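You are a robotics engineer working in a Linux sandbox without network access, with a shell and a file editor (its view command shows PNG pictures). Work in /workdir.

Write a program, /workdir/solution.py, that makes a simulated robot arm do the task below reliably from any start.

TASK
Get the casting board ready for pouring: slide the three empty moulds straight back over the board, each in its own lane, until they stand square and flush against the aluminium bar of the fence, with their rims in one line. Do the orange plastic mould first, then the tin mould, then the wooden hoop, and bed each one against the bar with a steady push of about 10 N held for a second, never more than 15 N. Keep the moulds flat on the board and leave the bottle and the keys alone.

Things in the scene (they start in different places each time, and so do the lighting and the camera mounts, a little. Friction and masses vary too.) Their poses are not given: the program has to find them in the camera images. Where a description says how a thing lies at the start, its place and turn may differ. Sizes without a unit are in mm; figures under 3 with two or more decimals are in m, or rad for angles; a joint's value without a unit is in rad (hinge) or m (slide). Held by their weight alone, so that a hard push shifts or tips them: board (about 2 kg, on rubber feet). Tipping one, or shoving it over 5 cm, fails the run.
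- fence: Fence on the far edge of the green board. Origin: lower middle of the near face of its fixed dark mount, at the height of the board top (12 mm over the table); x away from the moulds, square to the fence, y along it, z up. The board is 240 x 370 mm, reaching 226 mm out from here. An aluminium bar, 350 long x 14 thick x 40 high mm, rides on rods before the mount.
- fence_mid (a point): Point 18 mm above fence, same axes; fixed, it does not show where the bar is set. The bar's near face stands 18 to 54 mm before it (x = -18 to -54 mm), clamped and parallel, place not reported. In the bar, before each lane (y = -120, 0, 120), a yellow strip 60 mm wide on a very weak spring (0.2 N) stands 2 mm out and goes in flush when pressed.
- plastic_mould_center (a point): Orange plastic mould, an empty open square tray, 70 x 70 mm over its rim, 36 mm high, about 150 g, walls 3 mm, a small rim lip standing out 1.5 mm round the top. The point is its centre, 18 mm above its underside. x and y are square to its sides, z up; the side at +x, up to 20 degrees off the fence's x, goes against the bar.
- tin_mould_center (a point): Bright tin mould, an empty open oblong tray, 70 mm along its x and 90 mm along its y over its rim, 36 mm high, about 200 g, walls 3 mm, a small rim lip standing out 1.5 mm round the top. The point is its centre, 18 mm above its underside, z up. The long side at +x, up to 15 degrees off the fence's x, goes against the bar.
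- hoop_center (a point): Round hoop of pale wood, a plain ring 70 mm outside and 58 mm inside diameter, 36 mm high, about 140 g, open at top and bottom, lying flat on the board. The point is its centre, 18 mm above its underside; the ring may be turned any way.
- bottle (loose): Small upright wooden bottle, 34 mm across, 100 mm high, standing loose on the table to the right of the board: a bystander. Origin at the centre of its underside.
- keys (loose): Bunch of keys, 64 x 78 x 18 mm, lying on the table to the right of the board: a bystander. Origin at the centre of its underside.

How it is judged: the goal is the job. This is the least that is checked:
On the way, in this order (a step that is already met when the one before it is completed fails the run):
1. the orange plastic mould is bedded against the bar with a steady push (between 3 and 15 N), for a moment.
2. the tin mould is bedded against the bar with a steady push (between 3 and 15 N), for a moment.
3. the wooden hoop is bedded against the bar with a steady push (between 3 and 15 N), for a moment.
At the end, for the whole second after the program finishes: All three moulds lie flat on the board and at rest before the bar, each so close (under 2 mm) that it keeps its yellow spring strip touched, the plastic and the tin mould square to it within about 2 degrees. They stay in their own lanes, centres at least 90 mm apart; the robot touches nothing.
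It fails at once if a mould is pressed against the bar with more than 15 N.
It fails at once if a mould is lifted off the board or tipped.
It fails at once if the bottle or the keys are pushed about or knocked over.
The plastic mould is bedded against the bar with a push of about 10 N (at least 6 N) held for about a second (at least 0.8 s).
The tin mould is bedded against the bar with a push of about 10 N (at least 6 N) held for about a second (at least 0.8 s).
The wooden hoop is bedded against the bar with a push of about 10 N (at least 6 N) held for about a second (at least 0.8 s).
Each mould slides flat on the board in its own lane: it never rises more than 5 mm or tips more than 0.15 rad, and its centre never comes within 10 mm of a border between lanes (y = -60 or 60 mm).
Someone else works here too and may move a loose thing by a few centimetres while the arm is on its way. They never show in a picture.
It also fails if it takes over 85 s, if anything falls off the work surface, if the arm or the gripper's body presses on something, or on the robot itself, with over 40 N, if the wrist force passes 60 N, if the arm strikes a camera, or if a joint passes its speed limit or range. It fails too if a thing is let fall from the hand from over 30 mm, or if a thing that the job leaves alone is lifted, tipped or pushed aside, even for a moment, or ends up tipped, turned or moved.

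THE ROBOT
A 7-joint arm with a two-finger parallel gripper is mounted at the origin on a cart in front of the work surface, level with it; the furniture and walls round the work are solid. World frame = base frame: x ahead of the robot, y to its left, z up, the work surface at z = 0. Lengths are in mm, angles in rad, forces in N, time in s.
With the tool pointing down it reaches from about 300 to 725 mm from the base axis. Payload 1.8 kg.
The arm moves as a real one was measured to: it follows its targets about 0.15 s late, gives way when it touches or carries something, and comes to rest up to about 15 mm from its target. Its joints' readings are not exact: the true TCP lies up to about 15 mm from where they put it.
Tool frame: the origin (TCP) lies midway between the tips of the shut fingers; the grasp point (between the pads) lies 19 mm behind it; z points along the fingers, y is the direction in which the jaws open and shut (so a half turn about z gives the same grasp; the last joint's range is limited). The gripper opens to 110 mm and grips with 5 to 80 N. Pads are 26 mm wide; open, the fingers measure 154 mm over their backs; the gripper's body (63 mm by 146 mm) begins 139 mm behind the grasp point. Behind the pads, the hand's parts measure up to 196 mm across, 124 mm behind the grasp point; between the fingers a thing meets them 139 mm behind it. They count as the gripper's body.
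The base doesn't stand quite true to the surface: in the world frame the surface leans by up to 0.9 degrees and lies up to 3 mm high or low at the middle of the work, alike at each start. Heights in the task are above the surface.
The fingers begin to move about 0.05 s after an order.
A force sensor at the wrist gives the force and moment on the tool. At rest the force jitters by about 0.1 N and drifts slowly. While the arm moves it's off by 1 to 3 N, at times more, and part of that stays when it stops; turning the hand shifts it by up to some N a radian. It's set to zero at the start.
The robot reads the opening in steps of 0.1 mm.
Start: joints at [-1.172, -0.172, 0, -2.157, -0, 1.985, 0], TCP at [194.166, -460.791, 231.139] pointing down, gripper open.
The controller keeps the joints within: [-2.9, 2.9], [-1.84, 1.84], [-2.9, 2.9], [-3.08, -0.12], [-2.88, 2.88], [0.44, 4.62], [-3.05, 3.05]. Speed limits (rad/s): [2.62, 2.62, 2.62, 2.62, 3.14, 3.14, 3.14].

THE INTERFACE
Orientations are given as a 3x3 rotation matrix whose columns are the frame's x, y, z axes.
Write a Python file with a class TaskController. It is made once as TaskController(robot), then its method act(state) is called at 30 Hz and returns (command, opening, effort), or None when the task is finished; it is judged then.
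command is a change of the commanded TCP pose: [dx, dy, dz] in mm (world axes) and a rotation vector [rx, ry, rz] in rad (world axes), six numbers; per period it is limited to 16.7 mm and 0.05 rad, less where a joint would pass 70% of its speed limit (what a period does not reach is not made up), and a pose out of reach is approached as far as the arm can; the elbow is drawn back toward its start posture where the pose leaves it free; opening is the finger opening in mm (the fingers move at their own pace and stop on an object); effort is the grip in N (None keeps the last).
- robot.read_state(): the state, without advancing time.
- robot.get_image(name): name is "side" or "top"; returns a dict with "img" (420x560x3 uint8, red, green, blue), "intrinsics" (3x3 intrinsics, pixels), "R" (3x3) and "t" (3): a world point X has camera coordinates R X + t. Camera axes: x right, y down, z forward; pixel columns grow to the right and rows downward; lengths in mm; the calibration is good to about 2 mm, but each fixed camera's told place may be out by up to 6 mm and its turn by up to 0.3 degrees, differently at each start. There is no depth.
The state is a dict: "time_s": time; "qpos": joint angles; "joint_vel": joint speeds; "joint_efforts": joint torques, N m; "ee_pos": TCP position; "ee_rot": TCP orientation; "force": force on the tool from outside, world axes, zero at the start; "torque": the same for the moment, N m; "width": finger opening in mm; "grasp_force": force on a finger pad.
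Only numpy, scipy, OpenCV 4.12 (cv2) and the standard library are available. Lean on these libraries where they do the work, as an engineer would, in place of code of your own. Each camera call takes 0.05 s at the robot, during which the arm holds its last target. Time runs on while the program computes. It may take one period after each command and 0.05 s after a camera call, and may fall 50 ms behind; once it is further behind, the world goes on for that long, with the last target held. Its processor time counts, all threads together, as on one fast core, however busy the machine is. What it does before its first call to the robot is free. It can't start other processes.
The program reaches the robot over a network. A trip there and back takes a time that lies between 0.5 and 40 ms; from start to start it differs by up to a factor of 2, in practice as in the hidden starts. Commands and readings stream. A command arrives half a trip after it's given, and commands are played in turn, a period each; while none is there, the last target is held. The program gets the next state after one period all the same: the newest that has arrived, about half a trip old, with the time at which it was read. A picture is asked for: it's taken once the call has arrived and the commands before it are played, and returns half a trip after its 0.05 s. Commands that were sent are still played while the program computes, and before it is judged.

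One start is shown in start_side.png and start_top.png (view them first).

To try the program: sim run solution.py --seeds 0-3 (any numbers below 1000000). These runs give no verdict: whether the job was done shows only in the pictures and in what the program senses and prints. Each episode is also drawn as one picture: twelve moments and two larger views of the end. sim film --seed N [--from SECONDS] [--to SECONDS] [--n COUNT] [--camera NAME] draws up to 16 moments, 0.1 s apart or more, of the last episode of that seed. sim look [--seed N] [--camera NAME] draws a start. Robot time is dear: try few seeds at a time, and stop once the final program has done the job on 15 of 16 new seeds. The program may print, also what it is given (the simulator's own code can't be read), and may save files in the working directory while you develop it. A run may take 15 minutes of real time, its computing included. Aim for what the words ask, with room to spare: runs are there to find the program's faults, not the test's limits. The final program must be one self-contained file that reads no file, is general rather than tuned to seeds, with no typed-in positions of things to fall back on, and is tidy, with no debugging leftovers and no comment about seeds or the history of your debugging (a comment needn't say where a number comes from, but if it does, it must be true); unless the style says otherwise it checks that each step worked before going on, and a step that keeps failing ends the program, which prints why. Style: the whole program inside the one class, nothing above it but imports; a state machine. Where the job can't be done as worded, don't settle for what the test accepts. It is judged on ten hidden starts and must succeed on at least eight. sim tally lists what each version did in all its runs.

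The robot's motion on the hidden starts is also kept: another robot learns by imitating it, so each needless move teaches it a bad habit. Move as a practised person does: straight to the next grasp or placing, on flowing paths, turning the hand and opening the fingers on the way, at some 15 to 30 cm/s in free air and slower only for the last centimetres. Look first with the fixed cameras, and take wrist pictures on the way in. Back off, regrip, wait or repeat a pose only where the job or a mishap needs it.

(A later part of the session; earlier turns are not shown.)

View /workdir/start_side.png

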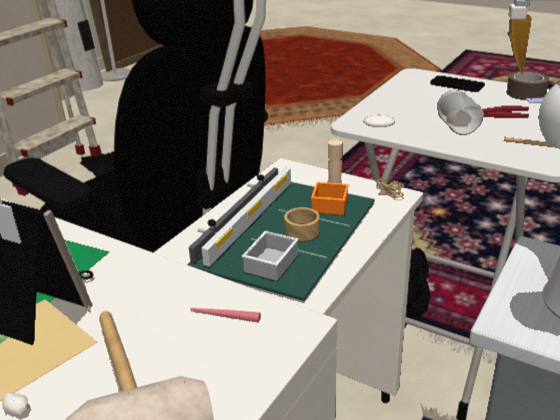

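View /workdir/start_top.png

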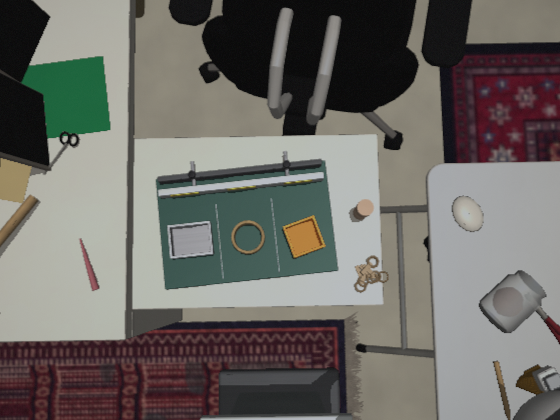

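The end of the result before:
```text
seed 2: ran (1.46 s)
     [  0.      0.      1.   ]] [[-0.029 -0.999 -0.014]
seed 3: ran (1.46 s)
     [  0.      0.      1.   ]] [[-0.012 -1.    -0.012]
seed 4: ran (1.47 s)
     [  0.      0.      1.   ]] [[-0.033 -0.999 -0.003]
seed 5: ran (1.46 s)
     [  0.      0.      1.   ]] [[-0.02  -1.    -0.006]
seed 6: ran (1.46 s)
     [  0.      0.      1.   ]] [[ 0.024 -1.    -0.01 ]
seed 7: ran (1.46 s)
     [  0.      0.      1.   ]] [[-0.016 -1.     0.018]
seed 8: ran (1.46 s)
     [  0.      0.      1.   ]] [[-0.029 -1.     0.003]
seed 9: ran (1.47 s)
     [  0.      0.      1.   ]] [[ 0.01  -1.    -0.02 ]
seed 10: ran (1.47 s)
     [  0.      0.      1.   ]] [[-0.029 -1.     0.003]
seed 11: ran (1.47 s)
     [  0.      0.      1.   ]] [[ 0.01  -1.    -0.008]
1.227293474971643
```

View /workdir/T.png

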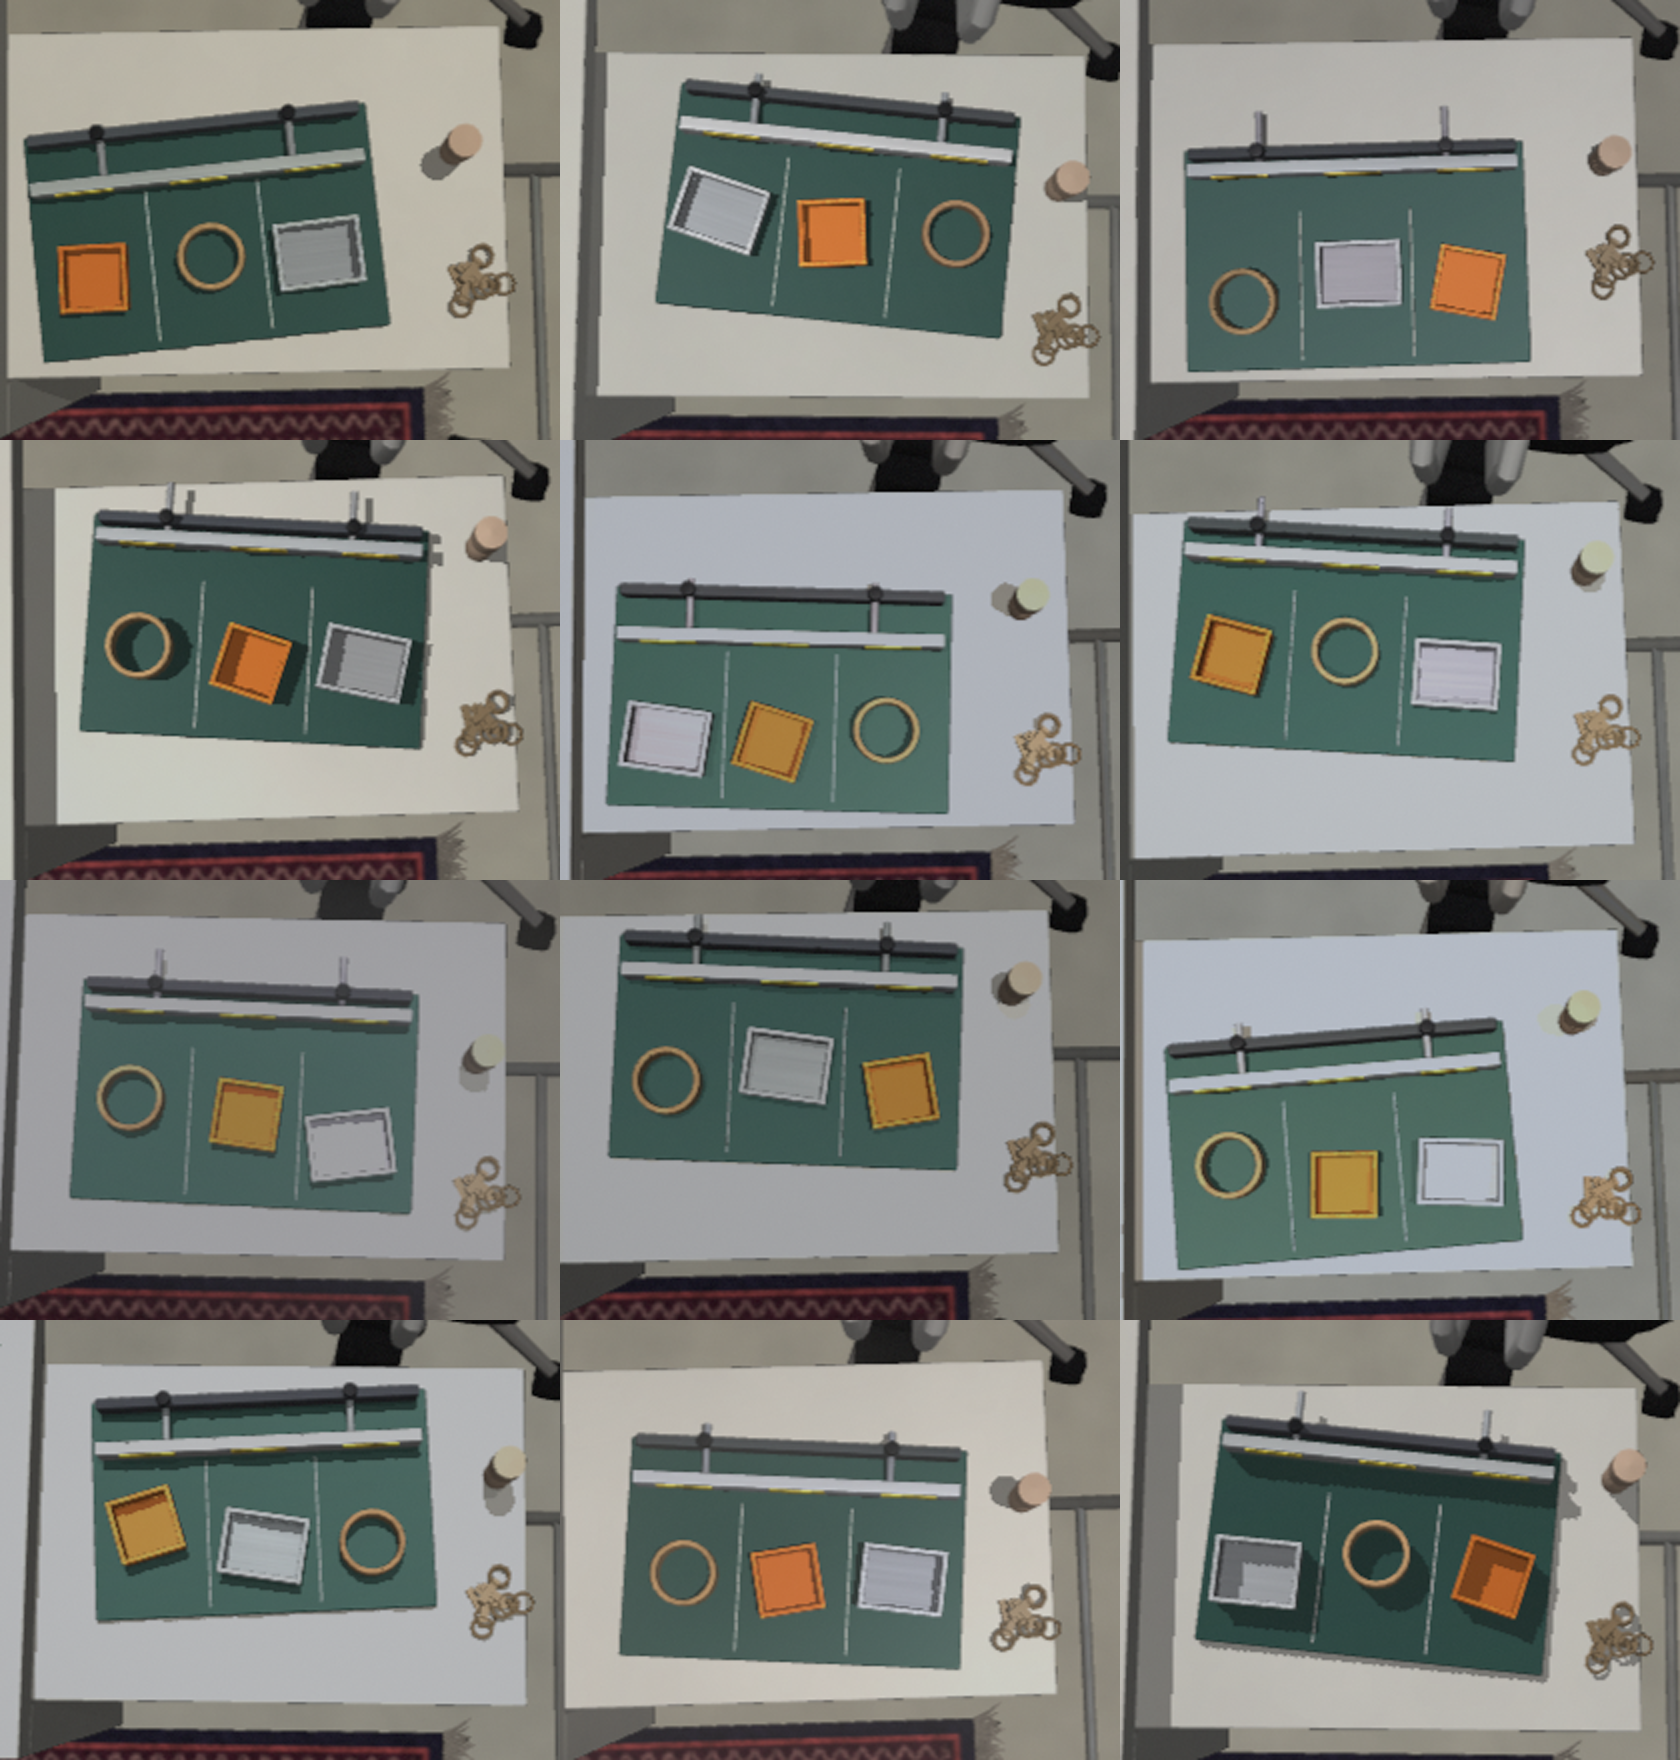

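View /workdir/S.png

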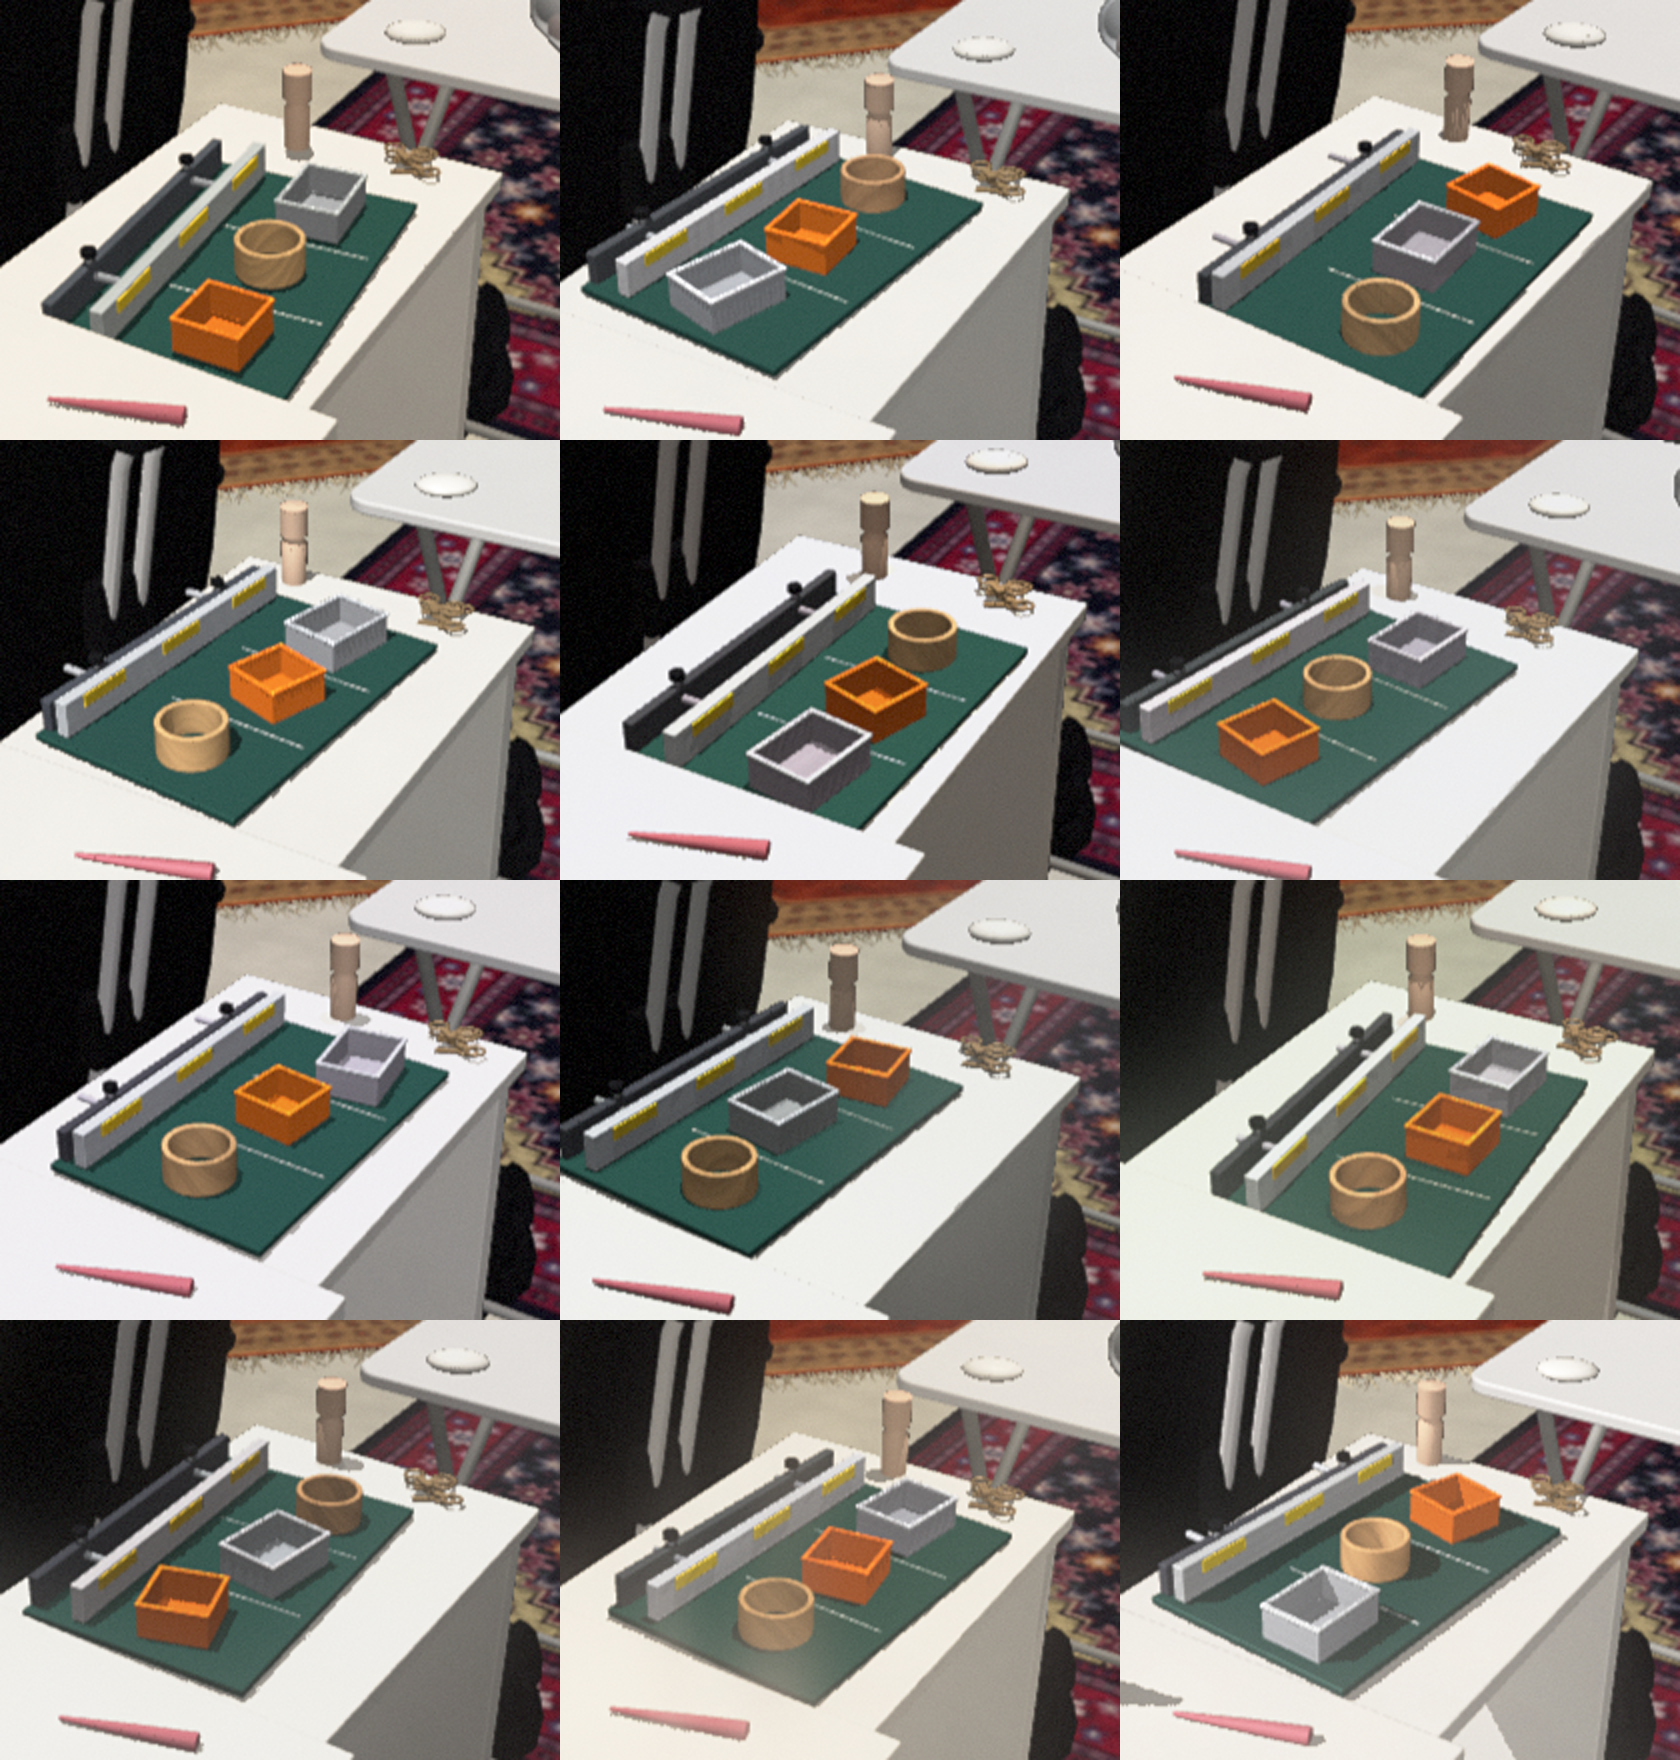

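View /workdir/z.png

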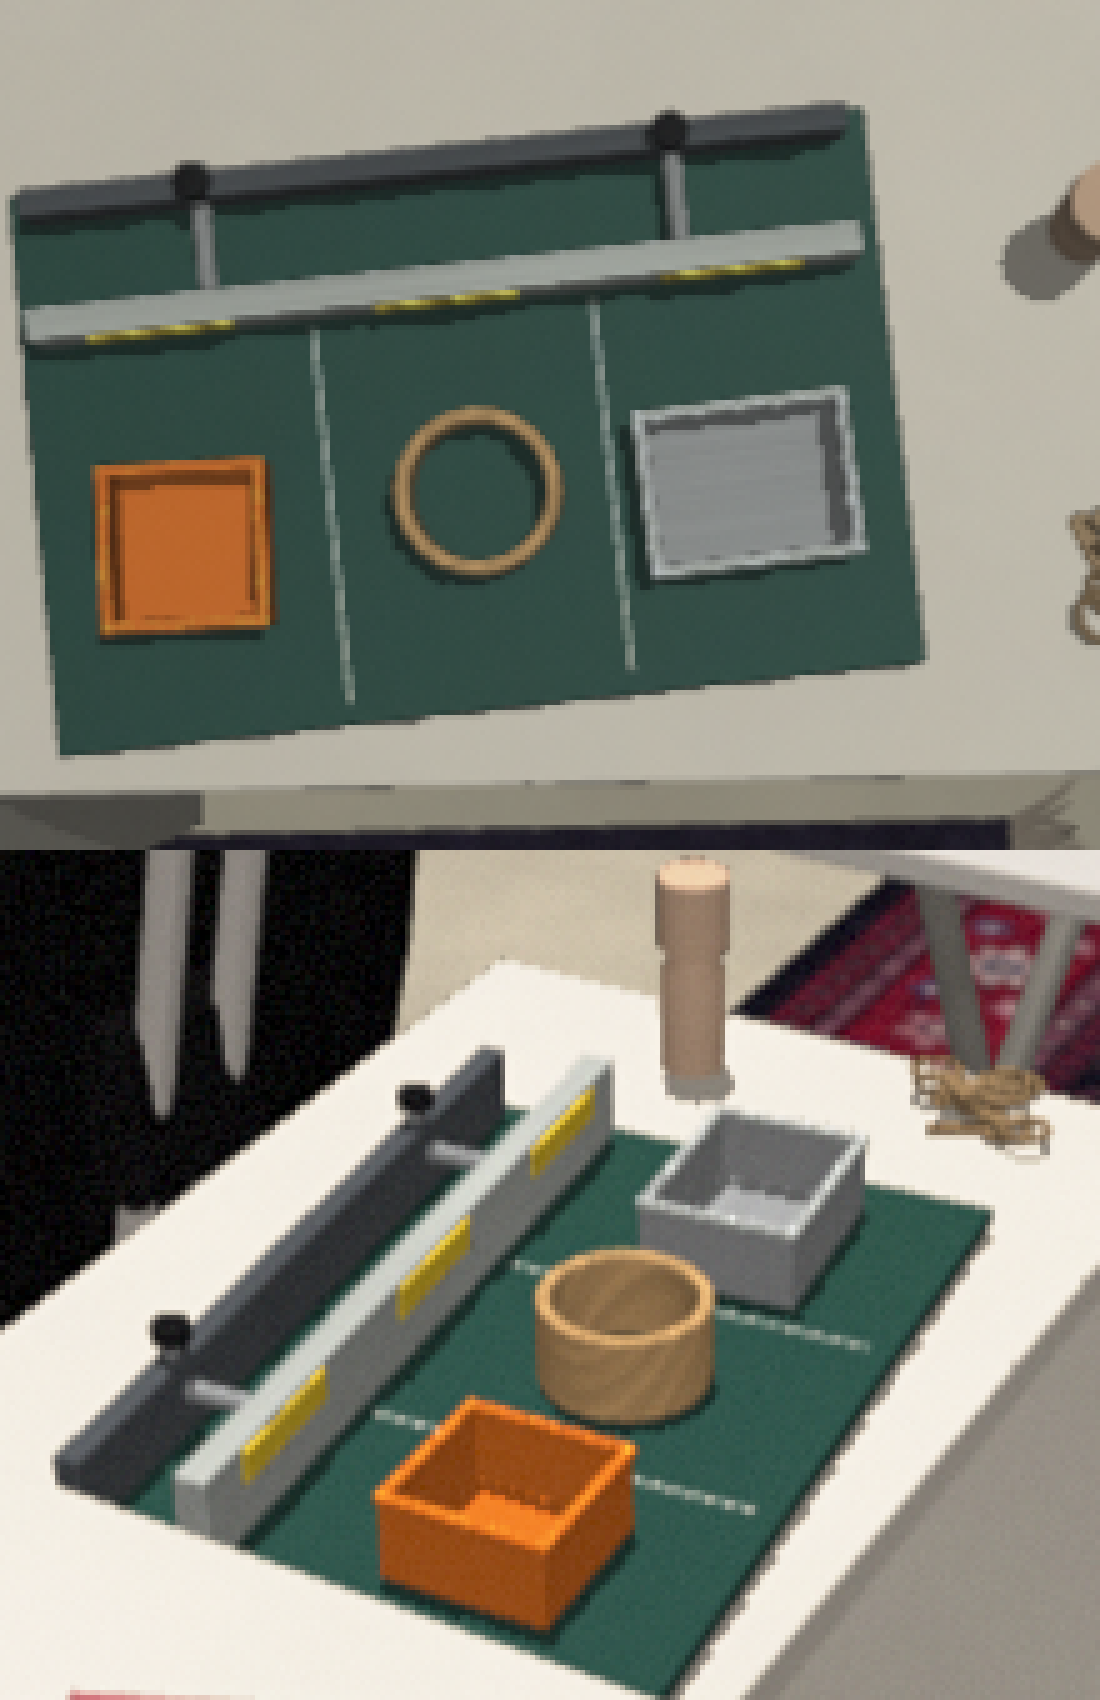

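```bash
cd /workdir; mkdir -p d2; cat > mv.py <<'E'
import numpy as np, pickle, time
from scipy.spatial.transform import Rotation as Ro
class TaskController:
    def __init__(s, robot):
        s.r=robot; s.g=None; s.log=[]; s.im=[]
    def run(s):
        st=s.st; p=st['ee_pos'].copy(); R=Ro.from_matrix(st['ee_rot'])
        Rd=Ro.from_matrix(np.diag([1.,-1,-1]))
        s.im.append(({n:s.r.get_image(n) for n in("top","side")},s.st))
        for q,T,w in (([330,-280,170],1.5,25),([400,-120,110],1.2,25),([400,0,100],1,25),([400,120,100],1,25),([520,120,100],1,0),([520,-120,100],1.5,40)):
            q=np.array(q,float); n=int(T*30); dr=(Rd*R.inv()).as_rotvec(); u0=0
            for i in range(n+25):
                u=min(1,(i+1)/n); u=u**3*(10-15*u+6*u*u)
                s.log.append((s.st,p+(q-p)*u))
                yield np.r_[(q-p)*(u-u0),dr*(u-u0)],w,20
                u0=u
            p=q;R=Rd
            s.im.append(({n:s.r.get_image(n) for n in("top","side")},s.st))
            print(q,np.round(s.st['ee_pos']-q,1),np.round(s.st['force'],2),np.round((Ro.from_matrix(s.st['ee_rot'])*Rd.inv()).as_rotvec(),4))
        pickle.dump((s.log,s.im),open(f'/workdir/d2/m{time.time_ns()}.pkl','wb'))
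    def act(s, st):
        s.st=st
        if s.g is None: s.g=s.run()
        return next(s.g,None)
E
sim run mv.py --seeds 0,3; cat > v2.py <<'E'
import pickle,glob,cv2,numpy as np
fs=sorted(glob.glob('d2/m*.pkl'))
log,im=pickle.load(open(fs[0],'rb'))
for n in('top','side'):
    L=[]
    for d,st in im[1:]:
        c=d[n];I=c['img'][:,:,::-1].copy();x=c['intrinsics']@(c['R']@st['ee_pos']+c['t']);cv2.circle(I,tuple(np.round(x[:2]/x[2]).astype(int)),2,(255,0,255),-1);L.append(I)
    cv2.imwrite(n+'.png',np.vstack([np.hstack(L[:3]),np.hstack(L[3:])]))
E
python3 v2.py
```

View /workdir/top.png

View /workdir/side.png

```text
seed 0: ran (14.25 s)
  peaks (forces smoothed over 0.04 s; joint_speed as a share of its limit): {'wrist_N': 1.81, 'joint_speed': 0.27}
  printed:
    [ 330. -280.  170.] [-2.6  0.4 -1. ] [-2.48 -0.59 -0.46] [ 0.0153  0.0225 -0.0148]
    [ 400. -120.  110.] [-3.7  2.2  2. ] [-2.2  -1.02 -0.16] [0.0136 0.0106 0.0166]
    [400.   0. 100.] [-2.5  2.3 -0.3] [-2.69 -1.27 -0.13] [0.0138 0.0213 0.0161]
    [400. 120. 100.] [-6.2 -0.2  0.9] [-2.42 -0.97  0.17] [0.0069 0.0096 0.015 ]
    [520. 120. 100.] [ 4.4  4.2 -3.7] [-2.36 -0.9   0.08] [ 0.0193 -0.0195  0.0142]
    [ 520. -120.  100.] [ 1.3 -0.3 -0.6] [-2.23 -0.68  0.02] [-0.0067 -0.0199 -0.015 ]
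seed 3: ran (14.25 s)
  peaks (forces smoothed over 0.04 s; joint_speed as a share of its limit): {'wrist_N': 1.81, 'joint_speed': 0.27}
  printed:
    [ 330. -280.  170.] [-2.6  0.4 -1. ] [-0.77 -0.55 -0.33] [ 0.0153  0.0225 -0.0147]
    [ 400. -120.  110.] [-3.7  2.2  2. ] [-0.78 -0.17  0.12] [0.0136 0.0106 0.0166]
    [400.   0. 100.] [-2.5  2.3 -0.3] [-0.9  -0.06 -0.27] [0.0137 0.0213 0.0161]
    [400. 120. 100.] [-6.3 -0.2  0.9] [-0.5  -0.35 -0.39] [0.0069 0.0096 0.015 ]
    [520. 120. 100.] [ 4.4  4.2 -3.6] [-0.56 -0.18 -0.43] [ 0.0193 -0.0195  0.0142]
    [ 520. -120.  100.] [ 1.3 -0.3 -0.6] [-0.63 -0.18 -0.57] [-0.0067 -0.0199 -0.015 ]
seed 0 drawn, picture: /workdir/pics/film_14_0.png
seed 3 drawn, picture: /workdir/pics/film_14_3.png
2 run
```

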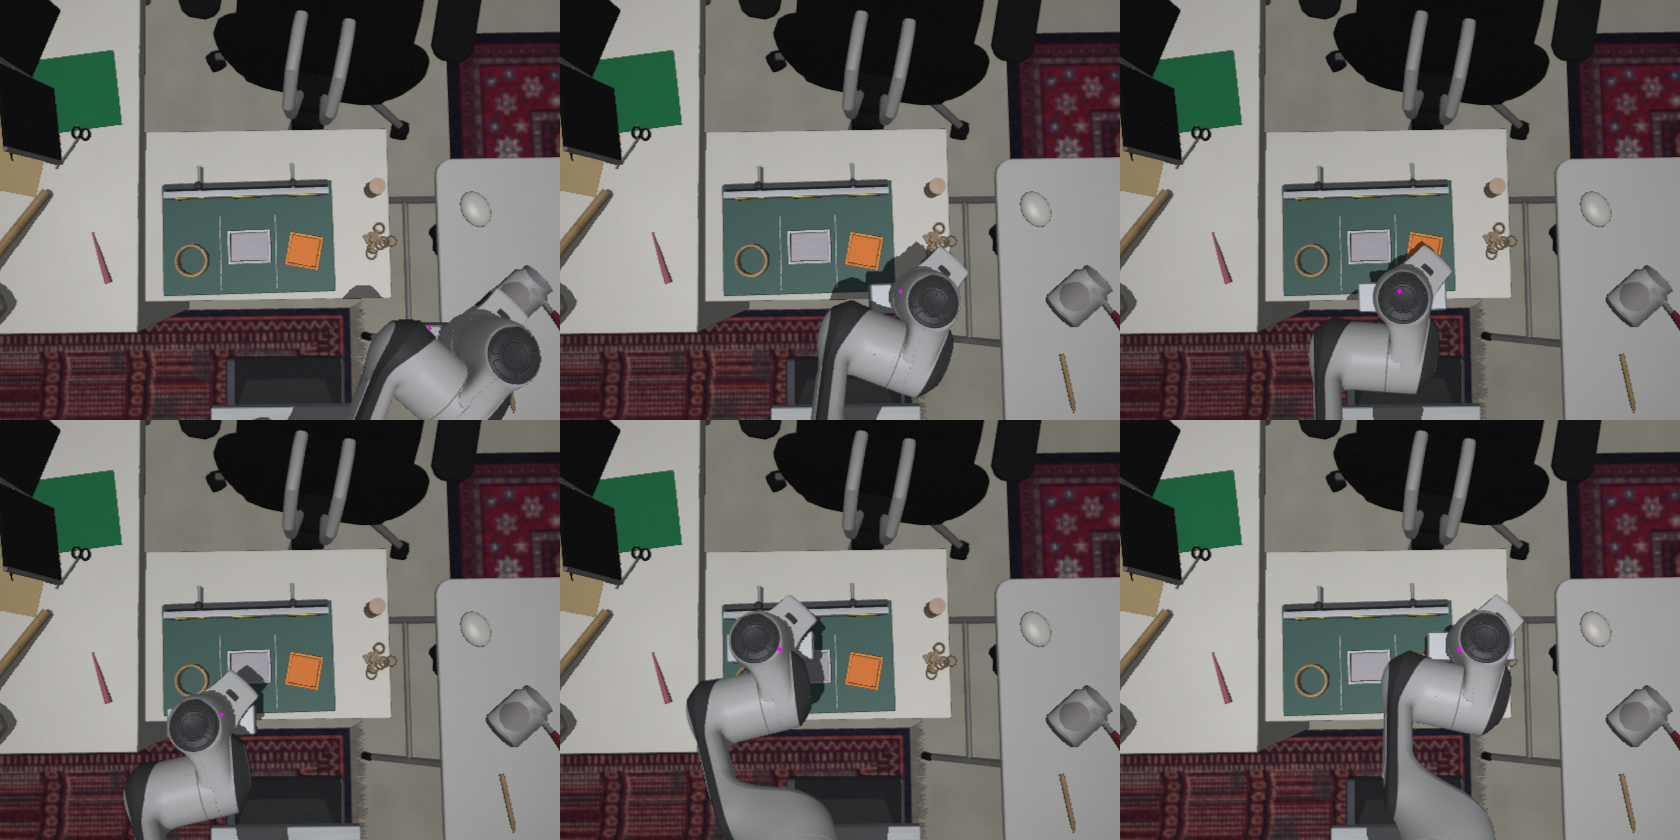

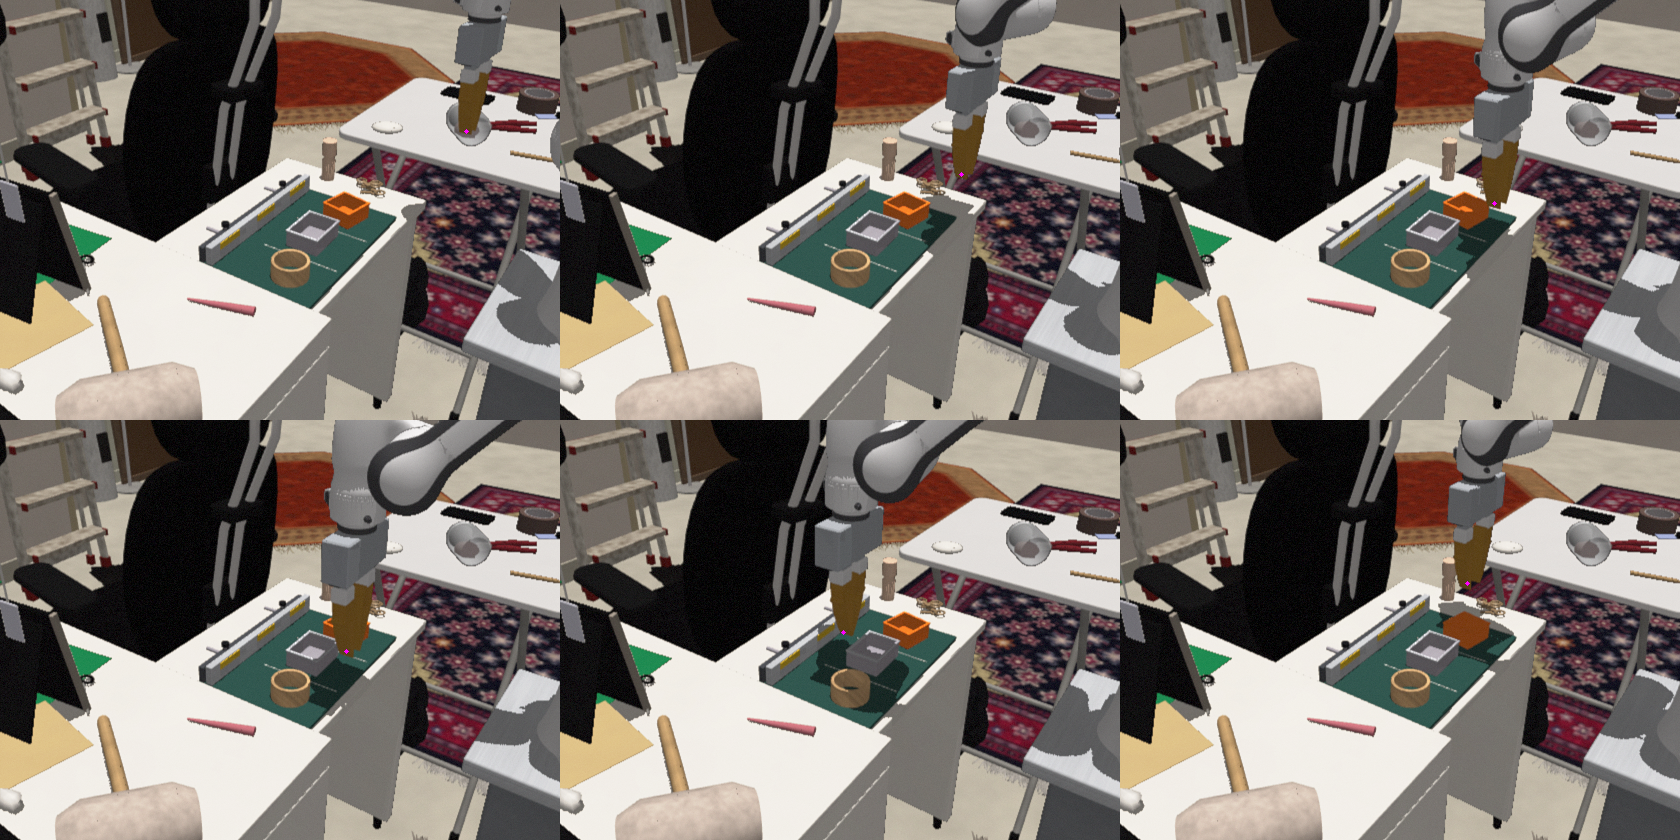

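```bash
cd /workdir; cat > v3.py <<'E'
import pickle,glob,cv2,numpy as np
fs=sorted(glob.glob('d2/m*.pkl'))
rows=[]
for f in fs:
  log,im=pickle.load(open(f,'rb'));L=[]
  for k in (0,2,3,4,5,6):
    d,st=im[k]
    c=d['side'];x=c['intrinsics']@(c['R']@st['ee_pos']+c['t']);x=x[:2]/x[2];u,v=np.round(x).astype(int)
    I=cv2.copyMakeBorder(c['img'][:,:,::-1],100,100,100,100,0)[v:v+125,u+70:u+130]
    I=cv2.resize(I,None,fx=5,fy=5,interpolation=cv2.INTER_NEAREST);cv2.circle(I,(152,502),3,(255,0,255),-1);L.append(I)
  rows.append(np.hstack(L))
cv2.imwrite('z.png',np.vstack(rows))
np.set_printoptions(precision=2,suppress=True,linewidth=200)
for st,p in log[70:330:3]: print(round(st['time_s'],2),p,st['ee_pos']-p,st['force'],st['torque'])
E
python3 v3.py
```

View /workdir/z.png

View /workdir/pics/film_14_0.png

```text
2.44 [ 330.01 -279.97  169.99] [-2.64  0.36 -0.96] [-2.48 -0.59 -0.46] [-0.05  0.09  0.03]
2.65 [ 330.81 -278.15  169.31] [-3.16 -1.18 -0.21] [-2.08 -0.82 -0.39] [-0.05  0.07  0.03]
2.75 [ 333.76 -271.4   166.78] [-5.98 -7.66  2.27] [-2.46 -0.87 -0.4 ] [-0.08  0.1   0.02]
2.85 [ 339.45 -258.41  161.9 ] [-10.82 -18.66   6.25] [-2.56 -2.42  0.68] [-0.16  0.12  0.02]
2.95 [ 347.69 -239.57  154.84] [-16.51 -31.21  10.4 ] [-2.3  -2.12  1.17] [-0.22  0.16  0.03]
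3.05 [ 357.77 -216.53  146.2 ] [-20.63 -40.8   13.5 ] [-3.42 -3.89  1.87] [-0.27  0.16  0.03]
3.15 [ 368.64 -191.68  136.88] [-21.79 -44.49  14.99] [-2.2  -1.78 -0.13] [-0.18  0.12  0.03]
3.25 [ 379.11 -167.75  127.91] [-20.78 -42.41  14.79] [-2.05 -1.88  0.78] [-0.09  0.06  0.02]
3.35 [ 388.06 -147.28  120.23] [-18.88 -36.11  13.34] [-2.63 -2.79  0.02] [0.   0.02 0.02]
3.45 [ 394.65 -132.23  114.58] [-16.58 -27.07  11.28] [-2.58 -0.24  1.09] [0.09 0.02 0.03]
3.55 [ 398.49 -123.44  111.29] [-13.51 -16.87   8.76] [-1.47 -1.02 -1.51] [0.14 0.04 0.02]
3.65 [ 399.89 -120.25  110.09] [-9.78 -7.38  5.68] [-2.78  0.21 -0.94] [0.17 0.04 0.02]
3.75 [ 400. -120.  110.] [-6.64 -1.31  2.98] [-2.15  0.06 -0.68] [0.12 0.05 0.03]
3.85 [ 400. -120.  110.] [-5.29  0.12  1.39] [-1.97 -0.82 -0.1 ] [0.04 0.06 0.03]
3.95 [ 400. -120.  110.] [-5.16 -0.41  0.86] [-2.44 -0.77 -0.35] [-0.01  0.08  0.03]
4.05 [ 400. -120.  110.] [-5.12 -0.77  1.06] [-2.51 -0.94 -0.13] [-0.    0.1   0.02]
4.15 [ 400. -120.  110.] [-4.88 -0.38  1.29] [-2.45 -1.   -0.03] [-0.01  0.09  0.03]
4.25 [ 400. -120.  110.] [-4.5   0.37  1.53] [-2.19 -1.1   0.18] [-0.01  0.09  0.02]
4.35 [ 400. -120.  110.] [-4.18  1.06  1.73] [-2.32 -1.21 -0.49] [-0.02  0.09  0.02]
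4.45 [ 400. -120.  110.] [-3.94  1.57  1.9 ] [-2.21 -0.73 -0.49] [-0.02  0.09  0.02]
4.55 [ 400. -120.  110.] [-3.77  2.01  1.97] [-2.11 -0.67 -0.18] [-0.03  0.1   0.03]
4.75 [ 400.   -118.97  109.91] [-3.54  1.89  2.  ] [-2.49 -1.29  0.23] [-0.03  0.09  0.03]
4.85 [ 400.   -113.05  109.42] [-3.47 -3.71  2.45] [-2.4  -1.5  -0.34] [-0.06  0.11  0.02]
4.95 [ 400.   -100.43  108.37] [ -3.1  -14.72   3.42] [-2.22 -1.65 -0.02] [-0.15  0.11  0.02]
5.05 [400.   -81.91 106.83] [ -2.66 -27.23   4.05] [-2.45 -2.73 -0.05] [-0.21  0.09  0.02]
5.15 [400. -60. 105.] [ -2.41 -36.44   3.53] [-4.89 -3.23 -1.48] [-0.22  0.1   0.02]
5.25 [400.   -38.09 103.17] [ -1.82 -39.57   2.03] [-2.22 -4.53  0.77] [-0.15  0.06  0.03]
5.35 [400.   -19.57 101.63] [ -1.3  -35.26   0.48] [-1.75 -1.12  0.97] [-0.02  0.02  0.02]
5.45 [400.    -6.95 100.58] [ -1.36 -24.95  -0.43] [-2.79 -0.28  0.28] [0.12 0.03 0.03]
5.55 [400.    -1.03 100.09] [ -1.97 -13.02  -0.76] [-2.39  0.94  1.48] [0.19 0.04 0.01]
5.65 [400.   0. 100.] [-2.58 -3.72 -0.86] [-3.05  0.42  0.53] [0.19 0.06 0.01]
5.75 [400.   0. 100.] [-2.79 -0.25 -0.88] [-2.18 -0.62  0.21] [0.1  0.06 0.01]
5.85 [400.   0. 100.] [-2.66 -0.44 -0.98] [-2.22 -0.86 -0.24] [0.04 0.06 0.02]
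5.95 [400.   0. 100.] [-2.56 -1.19 -0.87] [-1.77 -1.26  0.11] [-0.01  0.06  0.03]
6.05 [400.   0. 100.] [-2.49 -1.09 -0.69] [-2.33 -1.12  0.02] [-0.    0.07  0.02]
6.15 [400.   0. 100.] [-2.48 -0.26 -0.56] [-2.29 -0.87  0.01] [0.01 0.05 0.02]
6.25 [400.   0. 100.] [-2.49  0.68 -0.48] [-2.57 -1.09 -0.12] [0.   0.07 0.03]
6.35 [400.   0. 100.] [-2.51  1.38 -0.42] [-2.32 -0.86  0.18] [-0.01  0.05  0.02]
6.45 [400.   0. 100.] [-2.51  1.91 -0.33] [-2.32 -0.82 -0.13] [-0.    0.06  0.02]
6.66 [400.     0.32 100.  ] [-2.53  2.49 -0.17] [-2.12 -0.8   0.1 ] [-0.01  0.07  0.02]
6.76 [400.     4.26 100.  ] [-2.55 -1.28 -0.14] [-2.37 -0.89  0.12] [-0.02  0.07  0.02]
6.86 [400.    14.62 100.  ] [ -2.57 -10.94  -0.1 ] [-2.28 -1.65  0.25] [-0.1   0.07  0.03]
6.96 [400.    31.39 100.  ] [ -2.62 -23.43  -0.08] [-2.83 -2.51  0.31] [-0.18  0.07  0.02]
7.06 [400.    52.52 100.  ] [ -2.88 -34.19  -0.07] [-2.68 -2.66  0.75] [-0.18  0.06  0.03]
7.16 [400.    74.82 100.  ] [ -3.43 -39.74  -0.22] [-1.38 -0.17  2.36] [-0.15  0.04  0.02]
7.26 [400.    94.81 100.  ] [ -4.57 -38.45  -0.49] [-2.46  0.01 -0.74] [-0.01  0.05  0.02]
7.36 [400.   109.59 100.  ] [ -6.12 -31.41  -0.12] [-1.87 -0.42  0.65] [0.11 0.11 0.02]
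7.46 [400.   117.69 100.  ] [ -6.94 -20.87   1.21] [-2.9   1.68  0.17] [0.19 0.13 0.02]
7.56 [400.   119.96 100.  ] [ -6.93 -10.17   2.21] [-2.11  0.89 -0.19] [0.22 0.13 0.02]
7.66 [400. 120. 100.] [-6.49 -3.89  2.11] [-2.67 -0.25 -0.02] [0.16 0.1  0.01]
7.76 [400. 120. 100.] [-6.03 -2.58  1.17] [-2.3  -0.27 -0.02] [0.09 0.09 0.02]
7.86 [400. 120. 100.] [-5.81 -2.98  0.38] [-1.92 -1.    0.24] [0.03 0.08 0.02]
7.96 [400. 120. 100.] [-5.76 -3.03  0.19] [-2.25 -1.03 -0.05] [0.01 0.09 0.02]
8.06 [400. 120. 100.] [-5.84 -2.32  0.39] [-2.08 -0.78 -0.23] [0.02 0.1  0.02]
8.16 [400. 120. 100.] [-5.97 -1.34  0.67] [-2.55 -0.97 -0.01] [0.03 0.09 0.02]
8.26 [400. 120. 100.] [-6.11 -0.54  0.86] [-2.   -1.14  0.05] [0.02 0.1  0.02]
8.36 [400. 120. 100.] [-6.18 -0.18  0.95] [-2.49 -1.4   0.21] [0.02 0.1  0.02]
8.46 [400.04 120.   100.  ] [-6.28 -0.16  0.92] [-2.42 -0.97  0.17] [0.   0.09 0.02]
8.67 [402.31 120.   100.  ] [-8.74 -0.08  0.78] [-2.44 -1.27 -0.08] [0.01 0.09 0.02]
8.77 [410.41 120.   100.  ] [-16.65  -0.14   0.78] [-2.21 -0.98 -0.26] [0.01 0.13 0.02]
8.87 [425.19 120.   100.  ] [-28.94  -0.46   1.44] [-3.77 -0.85 -1.12] [0.02 0.22 0.02]
8.97 [445.18 120.   100.  ] [-41.    -0.95   3.4 ] [-4.39 -2.36  0.93] [0.01 0.27 0.02]
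9.07 [467.48 120.   100.  ] [-48.72  -1.28   6.25] [-4.6  -1.88  0.38] [-0.    0.27  0.02]
9.17 [488.61 120.   100.  ] [-49.66  -1.1    8.59] [-2.66 -1.44 -0.23] [0.01 0.23 0.02]
9.27 [505.38 120.   100.  ] [-42.81  -0.48   8.95] [-1.21 -1.28  0.18] [0.01 0.16 0.02]
9.37 [515.74 120.   100.  ] [-29.76   0.28   6.8 ] [-1.99 -0.87  0.37] [-0.01  0.08  0.02]
9.47 [519.68 120.   100.  ] [-14.22   1.11   2.91] [-1.03 -1.9   0.38] [-0.02  0.    0.02]
9.57 [520. 120. 100.] [-1.69  2.04 -1.  ] [-0.54 -1.46 -0.18] [-0.03 -0.01  0.02]
9.67 [520. 120. 100.] [ 4.    3.17 -3.43] [-1.38 -1.61  0.17] [-0.03  0.04  0.02]
9.77 [520. 120. 100.] [ 4.63  4.12 -3.77] [-2.77 -1.    0.22] [-0.05  0.18  0.02]
9.87 [520. 120. 100.] [ 4.37  4.78 -3.57] [-2.51 -0.99 -0.06] [-0.01  0.17  0.02]
9.97 [520. 120. 100.] [ 4.31  4.8  -3.55] [-2.78 -1.06 -0.16] [-0.02  0.16  0.02]
10.07 [520. 120. 100.] [ 4.35  4.48 -3.58] [-2.38 -1.01  0.  ] [-0.02  0.16  0.02]
10.17 [520. 120. 100.] [ 4.38  4.23 -3.6 ] [-2.51 -0.77  0.15] [-0.02  0.15  0.02]
10.27 [520. 120. 100.] [ 4.4   4.18 -3.62] [-2.35 -0.84 -0.1 ] [-0.02  0.15  0.02]
10.37 [520. 120. 100.] [ 4.37  4.2  -3.65] [-2.43 -1.01  0.11] [-0.02  0.15  0.02]
10.57 [520.   119.36 100.  ] [ 4.41  4.75 -3.66] [-2.43 -0.99  0.13] [-0.03  0.16  0.02]
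10.68 [520.   115.39 100.  ] [ 4.44  8.65 -3.65] [-2.27 -0.83  0.34] [-0.    0.16  0.02]
10.78 [520.  106.1 100. ] [ 4.58 16.95 -3.7 ] [-2.97 -0.72  0.4 ] [0.07 0.17 0.02]
10.88 [520.    90.75 100.  ] [ 5.17 28.09 -3.83] [-2.89 -0.44 -0.09] [0.12 0.18 0.03]
10.97 [520.    69.63 100.  ] [ 6.59 39.27 -4.08] [-2.25 -0.27  0.13] [0.14 0.16 0.02]
11.07 [520.    43.81 100.  ] [ 8.61 48.69 -4.24] [-2.18  0.91 -1.47] [0.2  0.15 0.02]
11.18 [520.    14.96 100.  ] [10.53 53.6  -4.31] [-4.21  1.4  -0.73] [0.18 0.11 0.02]
11.28 [520.   -14.96 100.  ] [11.09 53.56 -4.4 ] [-3.11 -0.01  1.16] [0.09 0.12 0.02]
11.38 [520.   -43.81 100.  ] [10.46 50.01 -4.14] [-2.17 -1.97 -0.17] [0.04 0.13 0.02]
11.47 [520.   -69.63 100.  ] [ 9.44 43.93 -3.56] [-1.6  -1.47 -3.41] [-0.01  0.13  0.02]
11.57 [520.   -90.75 100.  ] [ 7.26 35.69 -3.39] [-1.91 -1.44  0.09] [-0.06  0.1   0.02]
```

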